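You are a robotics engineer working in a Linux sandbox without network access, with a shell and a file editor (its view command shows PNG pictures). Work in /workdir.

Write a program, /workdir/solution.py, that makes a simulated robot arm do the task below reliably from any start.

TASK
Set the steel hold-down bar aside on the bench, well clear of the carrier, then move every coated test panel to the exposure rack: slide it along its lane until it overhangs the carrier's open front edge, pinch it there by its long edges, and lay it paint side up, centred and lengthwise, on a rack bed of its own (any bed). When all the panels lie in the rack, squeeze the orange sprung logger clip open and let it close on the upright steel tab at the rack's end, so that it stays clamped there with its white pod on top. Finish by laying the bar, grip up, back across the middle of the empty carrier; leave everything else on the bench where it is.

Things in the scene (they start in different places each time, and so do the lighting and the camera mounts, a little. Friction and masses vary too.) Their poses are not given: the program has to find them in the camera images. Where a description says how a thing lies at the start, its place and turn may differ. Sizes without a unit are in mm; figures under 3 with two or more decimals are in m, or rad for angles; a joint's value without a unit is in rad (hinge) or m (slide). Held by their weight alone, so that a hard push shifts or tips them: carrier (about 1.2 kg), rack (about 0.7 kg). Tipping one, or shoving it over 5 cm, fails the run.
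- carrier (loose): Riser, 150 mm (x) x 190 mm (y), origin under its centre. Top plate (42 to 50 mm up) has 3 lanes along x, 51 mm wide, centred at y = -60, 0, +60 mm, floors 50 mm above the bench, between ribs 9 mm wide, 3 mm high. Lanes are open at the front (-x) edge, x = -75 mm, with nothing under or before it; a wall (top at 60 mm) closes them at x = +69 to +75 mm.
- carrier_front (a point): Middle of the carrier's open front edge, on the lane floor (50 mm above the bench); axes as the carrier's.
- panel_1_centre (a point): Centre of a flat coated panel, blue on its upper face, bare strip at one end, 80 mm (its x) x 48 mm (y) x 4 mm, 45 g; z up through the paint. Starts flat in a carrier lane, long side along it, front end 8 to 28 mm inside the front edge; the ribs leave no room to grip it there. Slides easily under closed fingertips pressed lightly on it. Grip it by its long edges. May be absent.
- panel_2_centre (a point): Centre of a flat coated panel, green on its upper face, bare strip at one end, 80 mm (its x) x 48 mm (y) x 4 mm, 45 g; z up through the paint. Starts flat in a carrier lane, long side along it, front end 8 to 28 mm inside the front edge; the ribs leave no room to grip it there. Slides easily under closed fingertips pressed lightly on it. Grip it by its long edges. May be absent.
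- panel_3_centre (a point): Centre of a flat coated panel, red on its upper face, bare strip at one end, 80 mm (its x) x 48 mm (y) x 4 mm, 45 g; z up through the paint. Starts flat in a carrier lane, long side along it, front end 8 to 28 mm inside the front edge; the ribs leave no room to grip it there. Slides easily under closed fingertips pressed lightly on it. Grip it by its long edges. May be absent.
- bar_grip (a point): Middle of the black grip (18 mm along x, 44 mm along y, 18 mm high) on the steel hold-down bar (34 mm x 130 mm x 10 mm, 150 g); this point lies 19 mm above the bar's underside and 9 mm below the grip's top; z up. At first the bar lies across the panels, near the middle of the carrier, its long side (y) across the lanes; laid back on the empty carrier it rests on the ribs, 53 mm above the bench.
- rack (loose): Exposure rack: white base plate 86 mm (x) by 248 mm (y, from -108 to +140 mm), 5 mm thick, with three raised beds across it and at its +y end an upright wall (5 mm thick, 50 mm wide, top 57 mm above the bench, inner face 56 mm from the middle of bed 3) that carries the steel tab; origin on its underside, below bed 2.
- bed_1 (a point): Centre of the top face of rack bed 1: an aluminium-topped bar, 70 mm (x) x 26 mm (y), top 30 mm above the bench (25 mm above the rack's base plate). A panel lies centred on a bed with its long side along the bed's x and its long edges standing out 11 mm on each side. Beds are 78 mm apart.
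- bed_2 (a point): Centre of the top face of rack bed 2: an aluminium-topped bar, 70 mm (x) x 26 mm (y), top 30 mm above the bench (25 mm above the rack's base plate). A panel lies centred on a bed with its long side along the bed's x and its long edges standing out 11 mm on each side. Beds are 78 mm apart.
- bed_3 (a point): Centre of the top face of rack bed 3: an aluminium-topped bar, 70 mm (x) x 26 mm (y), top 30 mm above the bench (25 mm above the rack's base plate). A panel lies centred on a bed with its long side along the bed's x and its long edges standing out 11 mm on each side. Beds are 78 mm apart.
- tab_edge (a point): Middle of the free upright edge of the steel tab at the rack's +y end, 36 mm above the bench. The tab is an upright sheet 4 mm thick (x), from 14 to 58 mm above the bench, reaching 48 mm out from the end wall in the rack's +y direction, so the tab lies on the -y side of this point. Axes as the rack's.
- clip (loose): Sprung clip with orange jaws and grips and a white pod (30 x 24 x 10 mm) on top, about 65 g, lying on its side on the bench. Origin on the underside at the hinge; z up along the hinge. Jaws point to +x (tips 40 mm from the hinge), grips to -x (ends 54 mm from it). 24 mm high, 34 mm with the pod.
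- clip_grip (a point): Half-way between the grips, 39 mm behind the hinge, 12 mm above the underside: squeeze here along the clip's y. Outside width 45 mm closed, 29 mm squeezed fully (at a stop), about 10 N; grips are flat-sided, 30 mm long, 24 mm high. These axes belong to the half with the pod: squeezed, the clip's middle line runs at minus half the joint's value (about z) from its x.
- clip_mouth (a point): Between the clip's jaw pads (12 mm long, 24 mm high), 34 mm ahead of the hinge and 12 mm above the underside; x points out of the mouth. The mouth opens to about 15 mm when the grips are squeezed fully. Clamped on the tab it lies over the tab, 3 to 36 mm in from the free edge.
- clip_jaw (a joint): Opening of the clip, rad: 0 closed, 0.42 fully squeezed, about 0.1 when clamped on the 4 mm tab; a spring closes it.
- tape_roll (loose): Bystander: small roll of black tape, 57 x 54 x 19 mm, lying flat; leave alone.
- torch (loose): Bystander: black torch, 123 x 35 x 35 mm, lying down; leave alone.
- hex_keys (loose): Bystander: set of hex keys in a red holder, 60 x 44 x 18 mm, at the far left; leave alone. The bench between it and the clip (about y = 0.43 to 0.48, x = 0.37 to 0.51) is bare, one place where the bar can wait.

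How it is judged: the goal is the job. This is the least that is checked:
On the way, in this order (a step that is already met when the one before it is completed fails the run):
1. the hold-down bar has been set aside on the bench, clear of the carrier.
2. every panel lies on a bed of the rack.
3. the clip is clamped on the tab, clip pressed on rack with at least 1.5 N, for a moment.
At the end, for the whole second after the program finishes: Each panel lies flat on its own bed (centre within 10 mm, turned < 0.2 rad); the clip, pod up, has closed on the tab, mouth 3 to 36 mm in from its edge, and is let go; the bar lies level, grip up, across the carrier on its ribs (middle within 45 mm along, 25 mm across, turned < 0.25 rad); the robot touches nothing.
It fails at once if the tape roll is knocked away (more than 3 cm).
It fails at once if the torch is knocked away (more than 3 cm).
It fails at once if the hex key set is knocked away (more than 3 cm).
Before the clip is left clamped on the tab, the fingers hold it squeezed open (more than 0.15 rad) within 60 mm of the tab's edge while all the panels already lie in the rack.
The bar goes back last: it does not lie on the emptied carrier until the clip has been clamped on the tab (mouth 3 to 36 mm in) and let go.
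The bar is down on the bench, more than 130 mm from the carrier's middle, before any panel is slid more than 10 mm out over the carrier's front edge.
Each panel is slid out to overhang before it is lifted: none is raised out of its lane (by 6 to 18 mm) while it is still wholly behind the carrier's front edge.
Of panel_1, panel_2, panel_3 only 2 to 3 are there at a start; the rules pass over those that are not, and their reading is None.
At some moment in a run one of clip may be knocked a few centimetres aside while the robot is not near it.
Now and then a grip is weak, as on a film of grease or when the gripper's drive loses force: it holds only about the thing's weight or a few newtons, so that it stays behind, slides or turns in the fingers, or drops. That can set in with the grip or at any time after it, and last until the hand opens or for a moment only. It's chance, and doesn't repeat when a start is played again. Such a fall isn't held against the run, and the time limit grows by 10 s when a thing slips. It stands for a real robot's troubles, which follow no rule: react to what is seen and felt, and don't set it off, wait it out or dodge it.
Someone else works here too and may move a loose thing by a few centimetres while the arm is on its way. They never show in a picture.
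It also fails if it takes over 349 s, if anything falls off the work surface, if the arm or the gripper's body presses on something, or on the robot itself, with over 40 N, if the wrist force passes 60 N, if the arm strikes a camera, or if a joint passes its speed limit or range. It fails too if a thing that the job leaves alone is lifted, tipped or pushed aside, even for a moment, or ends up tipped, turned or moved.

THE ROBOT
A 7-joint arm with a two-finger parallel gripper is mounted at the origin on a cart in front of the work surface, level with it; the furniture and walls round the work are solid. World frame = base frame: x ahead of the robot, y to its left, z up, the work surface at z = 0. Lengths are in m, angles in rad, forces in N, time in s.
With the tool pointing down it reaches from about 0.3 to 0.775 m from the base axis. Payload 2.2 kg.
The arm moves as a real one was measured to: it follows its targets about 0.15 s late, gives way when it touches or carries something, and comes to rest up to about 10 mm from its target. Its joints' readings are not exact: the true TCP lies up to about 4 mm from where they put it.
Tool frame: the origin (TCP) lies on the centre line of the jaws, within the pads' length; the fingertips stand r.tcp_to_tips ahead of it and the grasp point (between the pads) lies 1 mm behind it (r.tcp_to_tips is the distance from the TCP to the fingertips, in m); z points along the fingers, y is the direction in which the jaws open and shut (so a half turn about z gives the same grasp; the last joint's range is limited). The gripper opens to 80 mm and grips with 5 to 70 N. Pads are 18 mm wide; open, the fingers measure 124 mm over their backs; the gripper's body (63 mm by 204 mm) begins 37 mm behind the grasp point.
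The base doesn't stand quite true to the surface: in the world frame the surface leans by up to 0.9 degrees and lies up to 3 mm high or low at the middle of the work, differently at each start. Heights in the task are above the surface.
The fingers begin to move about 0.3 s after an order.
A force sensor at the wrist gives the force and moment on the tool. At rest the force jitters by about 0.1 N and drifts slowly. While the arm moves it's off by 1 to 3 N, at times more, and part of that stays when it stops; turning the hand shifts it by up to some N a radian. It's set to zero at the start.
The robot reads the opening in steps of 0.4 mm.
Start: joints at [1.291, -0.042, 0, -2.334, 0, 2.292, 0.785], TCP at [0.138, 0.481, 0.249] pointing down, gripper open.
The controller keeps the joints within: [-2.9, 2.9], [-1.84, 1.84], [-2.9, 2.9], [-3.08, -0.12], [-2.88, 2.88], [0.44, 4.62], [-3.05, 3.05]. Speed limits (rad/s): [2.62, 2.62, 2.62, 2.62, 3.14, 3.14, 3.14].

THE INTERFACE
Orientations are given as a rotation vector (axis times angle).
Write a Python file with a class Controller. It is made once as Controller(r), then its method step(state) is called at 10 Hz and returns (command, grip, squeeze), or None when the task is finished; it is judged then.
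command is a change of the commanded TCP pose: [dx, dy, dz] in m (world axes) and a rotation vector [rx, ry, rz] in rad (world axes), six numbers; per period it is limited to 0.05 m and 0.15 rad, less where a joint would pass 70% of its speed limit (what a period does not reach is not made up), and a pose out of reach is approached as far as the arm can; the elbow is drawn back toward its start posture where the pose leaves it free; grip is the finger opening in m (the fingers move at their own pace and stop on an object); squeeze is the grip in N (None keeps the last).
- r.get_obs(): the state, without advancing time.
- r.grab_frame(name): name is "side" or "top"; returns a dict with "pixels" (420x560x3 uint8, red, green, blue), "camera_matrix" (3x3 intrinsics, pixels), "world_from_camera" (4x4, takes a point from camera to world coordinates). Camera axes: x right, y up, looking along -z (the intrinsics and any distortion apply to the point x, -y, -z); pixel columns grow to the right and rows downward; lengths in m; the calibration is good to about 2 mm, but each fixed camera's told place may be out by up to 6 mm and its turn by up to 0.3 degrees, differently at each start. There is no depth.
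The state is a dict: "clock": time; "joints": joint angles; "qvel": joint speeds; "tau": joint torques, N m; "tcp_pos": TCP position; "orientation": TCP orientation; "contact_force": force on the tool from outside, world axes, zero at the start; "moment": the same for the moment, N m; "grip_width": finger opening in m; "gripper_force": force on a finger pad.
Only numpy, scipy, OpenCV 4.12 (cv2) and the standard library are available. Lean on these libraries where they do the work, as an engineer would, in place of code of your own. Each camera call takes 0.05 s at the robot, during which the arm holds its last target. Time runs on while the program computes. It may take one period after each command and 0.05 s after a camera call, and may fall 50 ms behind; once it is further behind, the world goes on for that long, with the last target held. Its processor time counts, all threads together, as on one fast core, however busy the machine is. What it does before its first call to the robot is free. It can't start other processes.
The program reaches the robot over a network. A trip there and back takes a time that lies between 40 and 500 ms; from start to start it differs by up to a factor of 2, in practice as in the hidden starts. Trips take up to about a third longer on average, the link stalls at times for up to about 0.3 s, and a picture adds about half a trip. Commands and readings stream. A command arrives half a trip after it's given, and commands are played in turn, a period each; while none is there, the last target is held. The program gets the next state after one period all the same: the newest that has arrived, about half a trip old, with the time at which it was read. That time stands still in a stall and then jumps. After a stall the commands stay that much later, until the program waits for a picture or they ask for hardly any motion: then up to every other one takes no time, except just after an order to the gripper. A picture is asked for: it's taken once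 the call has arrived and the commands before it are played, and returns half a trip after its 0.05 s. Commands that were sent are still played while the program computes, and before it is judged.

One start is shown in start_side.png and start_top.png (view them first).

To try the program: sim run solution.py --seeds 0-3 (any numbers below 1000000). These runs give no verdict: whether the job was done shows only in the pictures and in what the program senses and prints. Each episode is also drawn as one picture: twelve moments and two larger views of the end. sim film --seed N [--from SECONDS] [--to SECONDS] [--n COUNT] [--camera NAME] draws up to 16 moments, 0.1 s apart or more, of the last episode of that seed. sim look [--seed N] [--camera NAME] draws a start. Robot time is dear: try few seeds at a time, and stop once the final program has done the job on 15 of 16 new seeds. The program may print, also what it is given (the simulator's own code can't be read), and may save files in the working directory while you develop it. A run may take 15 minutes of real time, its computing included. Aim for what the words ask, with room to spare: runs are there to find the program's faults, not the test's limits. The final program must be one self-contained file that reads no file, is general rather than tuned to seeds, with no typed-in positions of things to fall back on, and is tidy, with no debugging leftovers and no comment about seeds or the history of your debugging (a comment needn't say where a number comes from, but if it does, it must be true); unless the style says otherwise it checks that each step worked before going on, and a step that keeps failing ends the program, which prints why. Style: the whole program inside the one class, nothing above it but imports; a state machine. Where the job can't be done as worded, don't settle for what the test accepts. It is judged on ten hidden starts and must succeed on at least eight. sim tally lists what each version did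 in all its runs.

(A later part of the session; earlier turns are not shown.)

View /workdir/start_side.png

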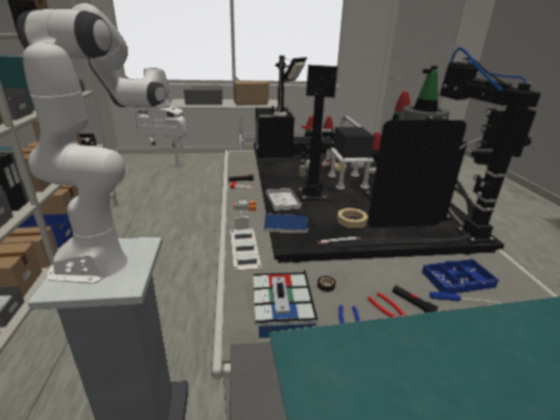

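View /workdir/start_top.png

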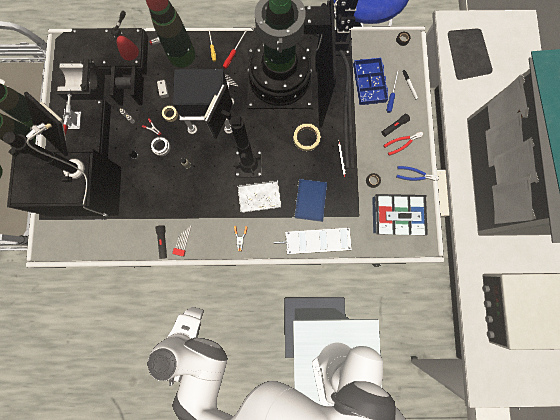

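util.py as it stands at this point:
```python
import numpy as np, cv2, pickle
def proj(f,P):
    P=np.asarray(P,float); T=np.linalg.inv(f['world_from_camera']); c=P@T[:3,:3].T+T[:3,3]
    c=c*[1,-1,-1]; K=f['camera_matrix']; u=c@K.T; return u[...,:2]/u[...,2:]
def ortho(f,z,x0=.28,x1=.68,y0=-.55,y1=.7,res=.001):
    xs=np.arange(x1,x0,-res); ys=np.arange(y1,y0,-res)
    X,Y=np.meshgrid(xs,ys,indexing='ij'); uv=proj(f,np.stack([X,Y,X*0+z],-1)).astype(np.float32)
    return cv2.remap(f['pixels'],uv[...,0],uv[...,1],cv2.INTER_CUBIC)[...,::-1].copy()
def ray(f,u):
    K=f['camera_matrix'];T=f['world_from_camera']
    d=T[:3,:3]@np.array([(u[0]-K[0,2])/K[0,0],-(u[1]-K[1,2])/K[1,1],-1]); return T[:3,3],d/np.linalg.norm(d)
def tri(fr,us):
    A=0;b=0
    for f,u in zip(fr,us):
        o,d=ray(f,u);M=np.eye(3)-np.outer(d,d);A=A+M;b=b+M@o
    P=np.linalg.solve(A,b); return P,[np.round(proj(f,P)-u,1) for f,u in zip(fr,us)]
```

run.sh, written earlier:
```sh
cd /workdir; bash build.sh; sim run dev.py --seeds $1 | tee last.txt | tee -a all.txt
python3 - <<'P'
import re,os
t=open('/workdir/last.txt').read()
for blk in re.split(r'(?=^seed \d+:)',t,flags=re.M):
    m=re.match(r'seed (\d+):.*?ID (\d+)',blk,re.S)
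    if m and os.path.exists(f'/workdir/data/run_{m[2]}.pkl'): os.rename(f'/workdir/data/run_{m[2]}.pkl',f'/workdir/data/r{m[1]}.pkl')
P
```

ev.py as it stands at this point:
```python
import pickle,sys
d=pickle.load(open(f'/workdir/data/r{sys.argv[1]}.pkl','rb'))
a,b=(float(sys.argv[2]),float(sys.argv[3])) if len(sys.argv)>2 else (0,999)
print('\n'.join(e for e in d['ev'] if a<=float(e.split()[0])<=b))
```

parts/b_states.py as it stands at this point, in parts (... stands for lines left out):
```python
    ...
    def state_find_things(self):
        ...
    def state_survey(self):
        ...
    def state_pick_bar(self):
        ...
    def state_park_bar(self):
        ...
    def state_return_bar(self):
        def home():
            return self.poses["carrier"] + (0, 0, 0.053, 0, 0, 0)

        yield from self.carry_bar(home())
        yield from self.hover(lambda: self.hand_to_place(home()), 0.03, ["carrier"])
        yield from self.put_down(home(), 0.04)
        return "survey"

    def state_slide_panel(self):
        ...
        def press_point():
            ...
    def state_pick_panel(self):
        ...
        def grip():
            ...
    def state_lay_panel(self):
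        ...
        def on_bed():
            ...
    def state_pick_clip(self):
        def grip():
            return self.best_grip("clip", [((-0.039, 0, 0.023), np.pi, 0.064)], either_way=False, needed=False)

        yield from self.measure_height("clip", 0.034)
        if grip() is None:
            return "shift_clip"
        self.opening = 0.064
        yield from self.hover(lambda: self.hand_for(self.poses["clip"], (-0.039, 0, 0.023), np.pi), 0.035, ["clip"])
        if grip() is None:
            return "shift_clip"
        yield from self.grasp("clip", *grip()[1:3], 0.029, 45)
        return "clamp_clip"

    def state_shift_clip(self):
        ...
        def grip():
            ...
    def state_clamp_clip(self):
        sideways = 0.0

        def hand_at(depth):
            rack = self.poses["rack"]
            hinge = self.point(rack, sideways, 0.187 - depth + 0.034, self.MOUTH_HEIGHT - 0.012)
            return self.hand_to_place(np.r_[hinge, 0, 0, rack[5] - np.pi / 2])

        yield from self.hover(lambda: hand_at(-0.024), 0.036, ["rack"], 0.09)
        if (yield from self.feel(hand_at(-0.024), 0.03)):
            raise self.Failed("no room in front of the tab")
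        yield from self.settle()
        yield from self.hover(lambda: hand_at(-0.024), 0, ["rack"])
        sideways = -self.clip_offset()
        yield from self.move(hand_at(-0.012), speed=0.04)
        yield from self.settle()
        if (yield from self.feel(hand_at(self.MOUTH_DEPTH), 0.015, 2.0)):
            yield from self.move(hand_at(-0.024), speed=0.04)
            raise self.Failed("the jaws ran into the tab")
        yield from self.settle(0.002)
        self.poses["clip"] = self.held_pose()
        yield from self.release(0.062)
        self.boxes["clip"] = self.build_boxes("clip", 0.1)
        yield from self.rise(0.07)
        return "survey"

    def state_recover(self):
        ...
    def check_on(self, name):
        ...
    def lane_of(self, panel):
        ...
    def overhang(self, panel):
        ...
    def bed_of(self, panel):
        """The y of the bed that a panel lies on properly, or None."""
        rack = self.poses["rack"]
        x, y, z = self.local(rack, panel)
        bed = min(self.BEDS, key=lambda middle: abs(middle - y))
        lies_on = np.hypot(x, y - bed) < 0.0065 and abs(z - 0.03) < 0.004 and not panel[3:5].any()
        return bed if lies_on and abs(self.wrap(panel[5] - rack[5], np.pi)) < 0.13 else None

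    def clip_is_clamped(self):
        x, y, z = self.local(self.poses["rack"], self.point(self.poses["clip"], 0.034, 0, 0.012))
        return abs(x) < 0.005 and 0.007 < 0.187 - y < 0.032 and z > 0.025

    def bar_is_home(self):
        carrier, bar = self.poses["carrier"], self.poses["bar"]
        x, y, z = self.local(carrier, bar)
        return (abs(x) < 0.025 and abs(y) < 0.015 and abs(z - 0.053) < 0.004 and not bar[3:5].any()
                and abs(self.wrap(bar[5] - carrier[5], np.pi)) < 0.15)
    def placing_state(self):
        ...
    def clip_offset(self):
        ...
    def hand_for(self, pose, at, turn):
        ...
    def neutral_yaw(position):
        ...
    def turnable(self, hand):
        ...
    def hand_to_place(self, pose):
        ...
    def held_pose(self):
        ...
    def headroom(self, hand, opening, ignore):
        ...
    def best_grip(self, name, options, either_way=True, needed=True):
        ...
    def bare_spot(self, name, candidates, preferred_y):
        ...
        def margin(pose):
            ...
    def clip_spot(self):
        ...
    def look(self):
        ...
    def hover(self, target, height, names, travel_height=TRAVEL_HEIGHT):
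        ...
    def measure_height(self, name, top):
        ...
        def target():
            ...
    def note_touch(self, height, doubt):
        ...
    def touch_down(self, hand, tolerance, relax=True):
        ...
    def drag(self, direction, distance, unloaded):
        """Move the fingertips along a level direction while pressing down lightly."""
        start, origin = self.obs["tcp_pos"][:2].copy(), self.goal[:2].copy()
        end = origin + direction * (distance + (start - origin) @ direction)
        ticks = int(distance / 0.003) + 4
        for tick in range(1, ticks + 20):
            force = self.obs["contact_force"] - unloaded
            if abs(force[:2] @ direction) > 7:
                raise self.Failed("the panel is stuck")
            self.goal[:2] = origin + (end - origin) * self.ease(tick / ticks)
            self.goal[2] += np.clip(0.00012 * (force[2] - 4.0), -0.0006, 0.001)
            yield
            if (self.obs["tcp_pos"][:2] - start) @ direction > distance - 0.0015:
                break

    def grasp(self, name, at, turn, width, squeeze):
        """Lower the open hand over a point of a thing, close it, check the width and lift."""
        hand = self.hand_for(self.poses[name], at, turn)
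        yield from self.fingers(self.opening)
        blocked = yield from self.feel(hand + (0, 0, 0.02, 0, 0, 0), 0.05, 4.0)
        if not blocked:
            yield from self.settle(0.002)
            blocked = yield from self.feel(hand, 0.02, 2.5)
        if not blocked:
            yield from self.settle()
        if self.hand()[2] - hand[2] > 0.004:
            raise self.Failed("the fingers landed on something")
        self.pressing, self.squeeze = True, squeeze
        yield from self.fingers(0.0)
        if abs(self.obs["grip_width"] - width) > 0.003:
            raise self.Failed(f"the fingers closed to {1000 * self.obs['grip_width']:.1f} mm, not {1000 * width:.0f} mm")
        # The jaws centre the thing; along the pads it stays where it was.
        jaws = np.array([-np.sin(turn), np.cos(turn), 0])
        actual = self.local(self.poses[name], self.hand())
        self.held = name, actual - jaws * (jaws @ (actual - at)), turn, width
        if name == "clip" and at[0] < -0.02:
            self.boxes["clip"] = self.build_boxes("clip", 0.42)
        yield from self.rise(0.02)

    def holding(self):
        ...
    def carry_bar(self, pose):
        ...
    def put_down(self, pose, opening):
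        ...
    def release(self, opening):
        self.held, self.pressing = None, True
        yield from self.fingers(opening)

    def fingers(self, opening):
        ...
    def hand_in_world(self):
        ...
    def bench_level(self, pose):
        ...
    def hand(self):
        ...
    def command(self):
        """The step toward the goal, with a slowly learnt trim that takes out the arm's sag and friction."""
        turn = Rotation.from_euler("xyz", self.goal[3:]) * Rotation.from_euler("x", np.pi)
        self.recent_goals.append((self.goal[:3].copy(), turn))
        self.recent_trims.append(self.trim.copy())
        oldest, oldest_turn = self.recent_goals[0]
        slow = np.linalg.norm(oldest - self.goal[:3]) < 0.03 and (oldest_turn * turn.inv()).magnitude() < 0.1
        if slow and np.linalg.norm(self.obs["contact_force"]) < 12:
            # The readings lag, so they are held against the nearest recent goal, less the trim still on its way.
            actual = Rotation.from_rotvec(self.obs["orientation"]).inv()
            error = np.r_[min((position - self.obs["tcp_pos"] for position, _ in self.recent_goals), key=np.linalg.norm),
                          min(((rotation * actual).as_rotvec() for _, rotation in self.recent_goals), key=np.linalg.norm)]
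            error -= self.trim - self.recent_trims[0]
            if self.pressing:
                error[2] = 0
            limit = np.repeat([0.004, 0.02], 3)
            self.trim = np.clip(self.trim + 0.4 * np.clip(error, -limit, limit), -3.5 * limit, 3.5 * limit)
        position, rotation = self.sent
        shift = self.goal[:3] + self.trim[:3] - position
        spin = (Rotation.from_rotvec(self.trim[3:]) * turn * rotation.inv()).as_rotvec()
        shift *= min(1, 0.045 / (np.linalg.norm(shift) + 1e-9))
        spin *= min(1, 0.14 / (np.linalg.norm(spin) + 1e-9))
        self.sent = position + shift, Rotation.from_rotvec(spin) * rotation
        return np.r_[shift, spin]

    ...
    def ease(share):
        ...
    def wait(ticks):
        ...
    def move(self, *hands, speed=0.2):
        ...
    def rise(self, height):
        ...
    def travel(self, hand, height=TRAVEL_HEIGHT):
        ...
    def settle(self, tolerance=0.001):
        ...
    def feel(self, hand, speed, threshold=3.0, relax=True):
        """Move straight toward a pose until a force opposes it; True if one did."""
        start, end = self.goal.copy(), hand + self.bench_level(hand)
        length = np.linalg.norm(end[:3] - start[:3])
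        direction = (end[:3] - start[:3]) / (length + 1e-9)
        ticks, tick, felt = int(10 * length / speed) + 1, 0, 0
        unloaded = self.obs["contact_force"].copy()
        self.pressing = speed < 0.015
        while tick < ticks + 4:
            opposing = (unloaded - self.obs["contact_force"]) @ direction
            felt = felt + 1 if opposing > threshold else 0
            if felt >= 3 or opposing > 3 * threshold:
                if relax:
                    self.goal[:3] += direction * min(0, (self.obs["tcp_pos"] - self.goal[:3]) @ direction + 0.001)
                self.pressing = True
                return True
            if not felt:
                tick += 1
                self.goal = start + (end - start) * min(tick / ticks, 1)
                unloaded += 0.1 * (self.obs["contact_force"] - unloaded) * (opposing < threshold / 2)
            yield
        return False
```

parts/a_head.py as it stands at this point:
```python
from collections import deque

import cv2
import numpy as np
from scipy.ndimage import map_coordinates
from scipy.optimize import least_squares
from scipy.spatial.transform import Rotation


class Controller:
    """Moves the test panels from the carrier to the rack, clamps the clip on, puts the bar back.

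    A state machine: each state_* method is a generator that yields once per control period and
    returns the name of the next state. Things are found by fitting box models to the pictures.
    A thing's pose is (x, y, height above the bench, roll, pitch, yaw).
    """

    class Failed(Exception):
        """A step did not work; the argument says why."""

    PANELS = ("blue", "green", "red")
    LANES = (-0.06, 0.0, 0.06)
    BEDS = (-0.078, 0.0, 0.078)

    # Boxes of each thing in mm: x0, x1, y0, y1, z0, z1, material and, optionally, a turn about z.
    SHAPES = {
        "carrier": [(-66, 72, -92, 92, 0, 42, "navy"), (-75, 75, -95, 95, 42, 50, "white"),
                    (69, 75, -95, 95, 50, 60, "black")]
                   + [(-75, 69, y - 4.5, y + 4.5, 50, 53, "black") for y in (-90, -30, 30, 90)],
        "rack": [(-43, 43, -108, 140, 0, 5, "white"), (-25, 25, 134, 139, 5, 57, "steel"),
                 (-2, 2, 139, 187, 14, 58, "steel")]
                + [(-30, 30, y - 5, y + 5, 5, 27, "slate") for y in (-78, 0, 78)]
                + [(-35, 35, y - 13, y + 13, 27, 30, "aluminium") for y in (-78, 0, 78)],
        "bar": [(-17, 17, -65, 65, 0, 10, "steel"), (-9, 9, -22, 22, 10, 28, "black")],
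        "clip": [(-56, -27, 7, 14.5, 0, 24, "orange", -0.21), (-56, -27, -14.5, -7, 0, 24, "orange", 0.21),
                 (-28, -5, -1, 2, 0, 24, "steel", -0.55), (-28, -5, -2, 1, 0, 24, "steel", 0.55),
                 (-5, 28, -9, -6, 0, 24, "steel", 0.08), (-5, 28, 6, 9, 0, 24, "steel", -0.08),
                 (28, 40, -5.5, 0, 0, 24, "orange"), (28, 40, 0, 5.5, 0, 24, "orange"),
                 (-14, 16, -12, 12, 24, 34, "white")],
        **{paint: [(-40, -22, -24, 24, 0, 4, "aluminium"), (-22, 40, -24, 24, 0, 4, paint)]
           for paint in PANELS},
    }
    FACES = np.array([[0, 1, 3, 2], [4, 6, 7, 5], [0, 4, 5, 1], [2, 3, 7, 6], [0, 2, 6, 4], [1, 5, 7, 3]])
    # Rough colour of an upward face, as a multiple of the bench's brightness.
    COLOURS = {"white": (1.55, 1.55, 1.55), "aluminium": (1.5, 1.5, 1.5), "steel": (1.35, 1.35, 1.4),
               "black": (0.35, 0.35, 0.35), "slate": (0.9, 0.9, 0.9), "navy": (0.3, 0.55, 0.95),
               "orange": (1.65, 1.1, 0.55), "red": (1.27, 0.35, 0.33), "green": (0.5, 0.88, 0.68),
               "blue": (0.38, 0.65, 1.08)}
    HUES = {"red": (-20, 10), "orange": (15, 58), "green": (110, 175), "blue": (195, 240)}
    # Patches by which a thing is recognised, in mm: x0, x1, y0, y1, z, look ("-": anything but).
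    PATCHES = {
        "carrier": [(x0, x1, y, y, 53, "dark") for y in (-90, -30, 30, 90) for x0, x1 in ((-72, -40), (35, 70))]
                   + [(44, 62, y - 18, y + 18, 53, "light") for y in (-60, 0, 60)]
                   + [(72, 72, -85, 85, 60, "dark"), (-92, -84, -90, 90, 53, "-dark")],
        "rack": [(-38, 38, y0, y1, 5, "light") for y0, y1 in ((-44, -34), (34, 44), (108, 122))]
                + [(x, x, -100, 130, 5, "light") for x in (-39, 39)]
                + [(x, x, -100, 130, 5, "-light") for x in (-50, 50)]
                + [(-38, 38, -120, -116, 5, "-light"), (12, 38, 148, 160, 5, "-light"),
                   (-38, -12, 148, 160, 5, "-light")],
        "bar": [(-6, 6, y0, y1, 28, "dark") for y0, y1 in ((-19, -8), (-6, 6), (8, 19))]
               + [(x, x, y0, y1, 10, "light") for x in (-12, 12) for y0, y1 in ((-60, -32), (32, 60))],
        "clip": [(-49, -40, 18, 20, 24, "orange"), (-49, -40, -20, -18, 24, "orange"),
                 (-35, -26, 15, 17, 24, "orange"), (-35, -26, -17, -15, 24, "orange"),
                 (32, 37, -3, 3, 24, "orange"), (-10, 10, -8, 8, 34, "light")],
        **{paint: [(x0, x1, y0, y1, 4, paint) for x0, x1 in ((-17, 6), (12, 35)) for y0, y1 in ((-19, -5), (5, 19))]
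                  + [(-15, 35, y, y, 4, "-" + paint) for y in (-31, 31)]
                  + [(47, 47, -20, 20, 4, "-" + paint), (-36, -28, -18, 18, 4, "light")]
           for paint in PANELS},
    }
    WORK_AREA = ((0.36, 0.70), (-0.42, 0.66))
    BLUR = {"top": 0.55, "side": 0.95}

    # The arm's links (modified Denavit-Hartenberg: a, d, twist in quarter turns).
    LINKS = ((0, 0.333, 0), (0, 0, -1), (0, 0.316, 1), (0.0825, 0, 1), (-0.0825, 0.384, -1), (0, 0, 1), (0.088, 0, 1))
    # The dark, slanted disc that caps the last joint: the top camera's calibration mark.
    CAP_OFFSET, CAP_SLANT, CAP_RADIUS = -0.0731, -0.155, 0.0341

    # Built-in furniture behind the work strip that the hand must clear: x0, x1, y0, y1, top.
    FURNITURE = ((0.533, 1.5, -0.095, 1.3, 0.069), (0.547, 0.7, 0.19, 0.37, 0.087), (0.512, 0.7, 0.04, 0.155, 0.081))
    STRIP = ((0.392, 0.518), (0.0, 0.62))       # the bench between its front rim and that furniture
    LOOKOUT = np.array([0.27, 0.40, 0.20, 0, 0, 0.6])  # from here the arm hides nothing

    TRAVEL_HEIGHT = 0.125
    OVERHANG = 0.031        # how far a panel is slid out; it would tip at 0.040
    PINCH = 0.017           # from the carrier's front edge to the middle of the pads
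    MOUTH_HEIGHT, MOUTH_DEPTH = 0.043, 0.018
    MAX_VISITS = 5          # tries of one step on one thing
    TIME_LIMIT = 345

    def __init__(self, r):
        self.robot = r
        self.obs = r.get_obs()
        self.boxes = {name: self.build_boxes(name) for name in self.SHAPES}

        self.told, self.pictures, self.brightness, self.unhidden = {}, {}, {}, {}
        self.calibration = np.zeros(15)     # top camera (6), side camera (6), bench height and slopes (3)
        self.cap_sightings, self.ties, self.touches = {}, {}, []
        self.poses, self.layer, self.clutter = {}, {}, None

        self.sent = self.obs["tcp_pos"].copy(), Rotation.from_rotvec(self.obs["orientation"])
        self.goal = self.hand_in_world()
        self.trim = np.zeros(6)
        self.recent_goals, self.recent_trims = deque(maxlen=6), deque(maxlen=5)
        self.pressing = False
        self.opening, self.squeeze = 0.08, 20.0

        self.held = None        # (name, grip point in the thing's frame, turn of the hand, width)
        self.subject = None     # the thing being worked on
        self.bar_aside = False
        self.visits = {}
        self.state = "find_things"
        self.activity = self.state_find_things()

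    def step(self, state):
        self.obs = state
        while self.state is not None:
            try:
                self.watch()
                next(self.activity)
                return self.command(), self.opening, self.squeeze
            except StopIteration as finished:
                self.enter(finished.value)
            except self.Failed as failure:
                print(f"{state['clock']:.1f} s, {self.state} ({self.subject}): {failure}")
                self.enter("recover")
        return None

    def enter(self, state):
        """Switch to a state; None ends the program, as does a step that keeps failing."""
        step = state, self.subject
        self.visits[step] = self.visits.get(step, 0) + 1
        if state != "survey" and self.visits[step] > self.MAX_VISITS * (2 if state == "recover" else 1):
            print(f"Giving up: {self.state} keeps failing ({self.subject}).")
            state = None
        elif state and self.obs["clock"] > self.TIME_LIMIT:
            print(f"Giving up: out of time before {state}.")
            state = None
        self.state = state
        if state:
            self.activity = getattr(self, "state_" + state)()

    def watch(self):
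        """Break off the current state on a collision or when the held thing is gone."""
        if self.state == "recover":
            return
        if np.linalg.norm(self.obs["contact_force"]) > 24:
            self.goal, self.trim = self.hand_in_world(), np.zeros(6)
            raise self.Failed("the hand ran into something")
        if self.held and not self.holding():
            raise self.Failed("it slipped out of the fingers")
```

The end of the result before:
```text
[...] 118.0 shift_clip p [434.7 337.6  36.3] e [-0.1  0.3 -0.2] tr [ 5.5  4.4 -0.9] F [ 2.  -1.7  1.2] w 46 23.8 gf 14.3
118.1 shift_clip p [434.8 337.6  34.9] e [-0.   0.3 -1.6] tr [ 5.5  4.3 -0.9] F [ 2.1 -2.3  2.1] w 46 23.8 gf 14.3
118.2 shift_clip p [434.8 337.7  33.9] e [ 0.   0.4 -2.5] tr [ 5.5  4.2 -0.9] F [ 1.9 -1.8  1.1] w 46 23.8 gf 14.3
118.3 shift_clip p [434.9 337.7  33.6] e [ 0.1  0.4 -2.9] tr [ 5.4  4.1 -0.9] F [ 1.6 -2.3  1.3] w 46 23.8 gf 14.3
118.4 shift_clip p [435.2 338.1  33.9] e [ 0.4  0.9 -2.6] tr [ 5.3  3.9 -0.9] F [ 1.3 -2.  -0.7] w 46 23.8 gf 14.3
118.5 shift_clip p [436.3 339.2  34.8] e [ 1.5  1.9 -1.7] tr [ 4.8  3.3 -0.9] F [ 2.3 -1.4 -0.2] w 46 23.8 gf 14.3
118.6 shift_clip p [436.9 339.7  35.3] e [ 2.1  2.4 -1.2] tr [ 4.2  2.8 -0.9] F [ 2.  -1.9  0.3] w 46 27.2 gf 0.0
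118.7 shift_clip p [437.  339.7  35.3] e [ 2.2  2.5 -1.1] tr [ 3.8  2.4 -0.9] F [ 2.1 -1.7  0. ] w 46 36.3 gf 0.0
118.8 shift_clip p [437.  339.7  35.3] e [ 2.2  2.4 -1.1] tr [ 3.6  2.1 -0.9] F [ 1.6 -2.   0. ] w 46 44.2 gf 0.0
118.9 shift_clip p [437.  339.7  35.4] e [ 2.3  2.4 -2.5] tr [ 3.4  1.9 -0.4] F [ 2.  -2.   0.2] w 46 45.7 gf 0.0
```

```bash
cd /workdir; cat > gf.py <<'E'
import pickle,sys,itertools,numpy as np
for s in sys.argv[1:]:
    d=pickle.load(open(f'/workdir/data/r{s}.pkl','rb'))
    for k,g in itertools.groupby(d['L'],key=lambda l:l[4]==0 and l[1]['gripper_force']>.5 and l[1]['grip_width']>.005):
        g=list(g)
        if k: print(s,'%.1f-%.1f'%(g[0][1]['clock'],g[-1][1]['clock']),g[-1][0],'w',[round(l[1]['grip_width']*1e3,1) for l in g[3::max(1,len(g)//6)]],'gf',[round(l[1]['gripper_force']) for l in g[3::max(1,len(g)//14)]])
E
python3 gf.py 0
cat > pic.py <<'E'
import pickle,sys,numpy as np,cv2
from util import *
d=pickle.load(open(f'/workdir/data/r{sys.argv[1]}.pkl','rb'))
ims=[]
for i in sys.argv[2:]:
    p=d['P'][int(i.split(':')[0])]; row=[]
    c=p['obs']['tcp_pos']*[1,1,.5] if ':' not in i else np.array([*map(float,i.split(':')[1].split(',')),.02])
    for f in p['fr']:
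        u=proj(f,c).round().astype(int)
        row.append(cv2.resize(f['pixels'][u[1]-40:u[1]+40,u[0]-40:u[0]+40,::-1],None,fx=5,fy=5,interpolation=cv2.INTER_CUBIC))
    im=np.hstack(row); cv2.putText(im,i,(5,25),0,.8,(0,255,255),2); ims.append(im)
if len(ims)%2: ims.append(ims[0]*0)
cv2.imwrite('z1.png',np.vstack([np.hstack(ims[i:i+2]) for i in range(0,len(ims),2)]))
E
python3 pic.py 0 8 9 10 17 20 21 22 23:.44,.22
python3 - <<'E'
b=open('/workdir/parts/b_states.py').read()
a=b.index('        start, origin = self.obs["tcp_pos"][:2]'); e=b.index('    def grasp(')
b=b[:a]+'''        start = self.obs["tcp_pos"][:2].copy()
        for _ in range(3):      # friction makes the arm stop short, so the rest follows in shorter strokes
            left = distance - (self.obs["tcp_pos"][:2] - start) @ direction
            if left < 0.002:
                return
            origin, ticks = self.goal[:2].copy(), int(left / 0.003) + 2
            for tick in range(1, ticks + 7):
                force = self.obs["contact_force"] - unloaded
                if abs(force[:2] @ direction) > 7:
                    raise self.Failed("the panel is stuck")
                self.goal[:2] = origin + direction * left * self.ease(tick / ticks)
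                self.goal[2] += np.clip(0.00012 * (force[2] - 4.0), -0.0006, 0.001)
                yield

'''+b[e:]
b=b.replace('''            if self.pressing:
                error[2] = 0
''','''            error[:3] *= self.trimming
''')
b=b.replace("self.pressing = False","self.trimming = self.FREE").replace("self.pressing, self.squeeze = True, squeeze","self.trimming, self.squeeze = self.TOUCHING, squeeze").replace("self.held, self.pressing = None, True","self.held, self.trimming = None, self.TOUCHING")
b=b.replace("self.pressing = speed < 0.015","self.trimming = self.FREE if speed > 0.014 else self.LEVEL").replace("self.pressing = True","self.trimming = self.TOUCHING")
b=b.replace('''grip()[1:3], 0.029, 45)''','''grip()[1:3], 0.028, 28)''')
b=b.replace('''        if (yield from self.feel(hand_at(self.MOUTH_DEPTH), 0.015, 2.0)):
            yield from self.move(hand_at(-0.024), speed=0.04)
            raise self.Failed("the jaws ran into the tab")
        yield from self.settle(0.002)
''','''        if not (yield from self.feel(hand_at(self.MOUTH_DEPTH), 0.015, 1.6)):
            yield from self.settle(0.002)
        elif self.mouth_on_tab(self.held_pose())[1] < 0.006:
            yield from self.move(hand_at(-0.024), speed=0.04)
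            raise self.Failed("the jaws ran into the tab")
''').replace("self.release(0.062)","self.release(0.074)")
b=b.replace('''    def clip_is_clamped(self):
        x, y, z = self.local(self.poses["rack"], self.point(self.poses["clip"], 0.034, 0, 0.012))
        return abs(x) < 0.005 and 0.007 < 0.187 - y < 0.032 and z > 0.025
''','''    def mouth_on_tab(self, clip):
        """Where the clip's mouth is: how far beside the tab, how far in from its edge, how high."""
        x, y, z = self.local(self.poses["rack"], self.point(clip, 0.034, 0, 0.012))
        return x, 0.187 - y, z

    def clip_is_clamped(self):
        beside, depth, height = self.mouth_on_tab(self.poses["clip"])
        return abs(beside) < 0.005 and 0.006 < depth < 0.032 and height > 0.025
''').replace("put_down(home(), 0.04)","put_down(home(), 0.05)")
open('/workdir/parts/b_states.py','w').write(b)
h=open('/workdir/parts/a_head.py').read()
h=h.replace("self.pressing = False","self.trimming = self.FREE").replace("0.043, 0.018","0.043, 0.012     # deeper than about 0.016 the pod meets the tab").replace("OVERHANG = 0.031","OVERHANG = 0.030")
h=h.replace("    TRAVEL_HEIGHT =","    FREE, LEVEL, TOUCHING = (1, 1, 1), (1, 1, 0), (0, 0, 0)     # the axes along which the arm's error is trimmed\n    TRAVEL_HEIGHT =")
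open('/workdir/parts/a_head.py','w').write(h)
E
time bash run.sh 1-4
```

View /workdir/z1.png

```text
0 23.5-32.9 park_bar w [17.8, 17.8, 17.8, 17.8, 17.8, 17.8, 17.8] gf [45, 45, 45, 45, 45, 45, 45, 45, 45, 45, 45, 45, 45, 45, 45, 45]
0 55.0-62.8 lay_panel w [47.2, 47.2, 47.2, 47.2, 47.2, 47.2] gf [40, 40, 40, 40, 40, 9, 40, 40, 40, 40, 40, 40, 40, 40]
0 83.0-90.5 lay_panel w [47.2, 47.2, 47.2, 47.2, 47.2, 47.2] gf [40, 40, 40, 40, 40, 40, 40, 40, 40, 40, 40, 40, 40, 40, 40, 40, 40]
0 111.2-117.8 shift_clip w [23.8, 23.8, 23.8, 23.8, 23.8, 23.8] gf [14, 14, 14, 14, 14, 14, 14, 14, 14, 14, 14, 14, 14, 14, 14, 14]
0 133.5-148.3 clamp_clip w [26.5, 26.5, 26.5, 26.5, 26.5, 26.5, 26.5] gf [45, 45, 45, 45, 45, 45, 45, 45, 45, 45, 45, 45, 45, 45, 45]
0 162.7-173.8 return_bar w [17.8, 17.8, 17.8, 17.8, 17.8, 17.8, 17.8] gf [45, 45, 45, 45, 45, 45, 45, 45, 45, 45, 45, 45, 45, 45, 45]
seed 1: ran (250.07 s, 11.08 s of it while the program computed)
  peaks (forces smoothed over 0.04 s; joint_speed as a share of its limit): {'wrist_N': 11.74, 'joint_speed': 0.42}; upsets: ['clip knocked at 35.9 s']
  printed:
    ID 96191549
    145.0 s, pick_clip (clip): the fingers landed on something
    205.2 s, pick_clip (clip): the fingers closed to 0.8 mm, not 28 mm
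    221.5 s, shift_clip (clip): the clip is not where it was
    239.0 s, shift_clip (clip): the clip is not where it was
    Giving up: survey keeps failing (clip).
seed 2: ran (203.36 s, 9.22 s of it while the program computed)
  peaks (forces smoothed over 0.04 s; joint_speed as a share of its limit): {'wrist_N': 11.6, 'joint_speed': 0.47}; upsets: ['rack was moved 19 mm at 5.8 s', 'clip knocked at 42.5 s']
  printed:
    ID 97720965
    107.4 s, lay_panel (green): something is in the way
    113.9 s, lay_panel (green): contact came 9 mm off the expected height
    119.4 s, lay_panel (green): contact came 10 mm off the expected height
    165.0 s, pick_bar (bar): the bar is not where it was
    175.3 s, pick_bar (bar): the bar is not where it was
    185.1 s, pick_bar (bar): the bar is not where it was
    195.0 s, pick_bar (bar): the bar is not where it was
    Giving up: survey keeps failing (bar).
seed 3: stopped at 280.01 s: the program stopped with an error, or used up its computing time (280.01 s, 9.93 s of it while the program computed)
  peaks (forces smoothed over 0.04 s; joint_speed as a share of its limit): {'wrist_N': 11.62, 'joint_speed': 0.43}; upsets: ['rack was moved 25 mm at 5.9 s', 'clip knocked at 35.1 s']
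  printed:
    Traceback (most recent call last):
      File "/workdir/dev.py", line 120, in step
        next(self.activity)
        ~~~~^^^^^^^^^^^^^^^
      File "/workdir/dev.py", line 291, in state_pick_clip
        yield from self.measure_height("clip", 0.034)
      File "/workdir/dev.py", line 553, in measure_height
        yield from self.touch_down(target(), 0.013 if name == "bar" else 0.009)
      File "/workdir/dev.py", line 571, in touch_down
        raise self.Failed(f"contact came {1000 * (self.hand()[2] - hand[2]):.0f} mm off the expected height")
    program.Controller.Failed: contact came 10 mm off the expected height
    
    During handling of the above exception, another exception occurred:
    
    Traceback (most recent call last):
      File "/workdir/dev.py", line 1156, in step
        try: r=Base.step(s,st)
               ~~~~~~~~~^^^^^^
      File "/workdir/dev.py", line 126, in step
        self.enter("recover")
        ~~~~~~~~~~^^^^^^^^^^^
      File "/workdir/dev.py", line 1132, in enter
        Base.enter(s,st); s.say('->',s.state,s.subject); s.dump()
                                                         ~~~~~~^^
      File "/workdir/dev.py", line 1134, in dump
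        pickle.dump(dict(L=s.L,P=s.P,ev=s.ev),open('/workdir/data/run_%s.pkl'%s.id,'wb')) if s.state in (None,'recover','survey') else 0
        ~~~~~~~~~~~^^^^^^^^^^^^^^^^^^^^^^^^^^^^^^^^^^^^^^^^^^^^^^^^^^^^^^^^^^^^^^^^^^^^^^
    OSError: [Errno 27] File too large
    Traceback (most recent call last):
      File "/workdir/dev.py", line 1160, in step
        if r is None: s.dump()
                      ~~~~~~^^
      File "/workdir/dev.py", line 1134, in dump
        pickle.dump(dict(L=s.L,P=s.P,ev=s.ev),open('/workdir/data/run_%s.pkl'%s.id,'wb')) if s.state in (None,'recover','survey') else 0
        ~~~~~~~~~~~^^^^^^^^^^^^^^^^^^^^^^^^^^^^^^^^^^^^^^^^^^^^^^^^^^^^^^^^^^^^^^^^^^^^^^
    OSError: [Errno 27] File too large
    ID 92985921
    24.9 s, park_bar (bar): it slipped out of the fingers
    254.5 s, pick_clip (clip): the fingers closed to 22.7 mm, not 28 mm
    267.8 s, pick_clip (clip): contact came 9 mm off the expected height
    279.9 s, pick_clip (clip): contact came 10 mm off the expected height
    Traceback (most recent call last):
      File "/workdir/dev.py", line 120, in step
        next(self.activity)
        ~~~~^^^^^^^^^^^^^^^
      File "/workdir/dev.py", line 291, in state_pick_clip
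        yield from self.measure_height("clip", 0.034)
      File "/workdir/dev.py", line 553, in measure_height
        yield from self.touch_down(target(), 0.013 if name == "bar" else 0.009)
      File "/workdir/dev.py", line 571, in touch_down
        raise self.Failed(f"contact came {1000 * (self.hand()[2] - hand[2]):.0f} mm off the expected height")
    program.Controller.Failed: contact came 10 mm off the expected height
    
    During handling of the above exception, another exception occurred:
    
    Traceback (most recent call last):
      File "/workdir/dev.py", line 1156, in step
        try: r=Base.step(s,st)
               ~~~~~~~~~^^^^^^
      File "/workdir/dev.py", line 126, in step
        self.enter("recover")
        ~~~~~~~~~~^^^^^^^^^^^
      File "/workdir/dev.py", line 1132, in enter
        Base.enter(s,st); s.say('->',s.state,s.subject); s.dump()
                                                         ~~~~~~^^
      File "/workdir/dev.py", line 1134, in dump
        pickle.dump(dict(L=s.L,P=s.P,ev=s.ev),open('/workdir/data/run_%s.pkl'%s.id,'wb')) if s.state in (None,'recover','survey') else 0
        ~~~~~~~~~~~^^^^^^^^^^^^^^^^^^^^^^^^^^^^^^^^^^^^^^^^^^^^^^^^^^^^^^^^^^^^^^^^^^^^^^
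    OSError: [Errno 27] File too large
seed 4: ran (198.53 s, 7.57 s of it while the program computed)
  peaks (forces smoothed over 0.04 s; joint_speed as a share of its limit): {'wrist_N': 11.28, 'joint_speed': 0.43}
  printed:
    ID 96749142
    89.3 s, lay_panel (green): it slipped out of the fingers
    158.3 s, pick_bar (bar): the bar is not where it was
    169.0 s, pick_bar (bar): the bar is not where it was
    179.2 s, pick_bar (bar): the bar is not where it was
    189.4 s, pick_bar (bar): the bar is not where it was
    Giving up: survey keeps failing (bar).
seed 1 drawn, picture: /workdir/pics/film_22_1.png
seed 2 drawn, picture: /workdir/pics/film_22_2.png
seed 3 drawn, picture: /workdir/pics/film_22_3.png
seed 4 drawn, picture: /workdir/pics/film_22_4.png
4 run

real	3m50.280s
user	0m0.066s
sys	0m0.017s
```

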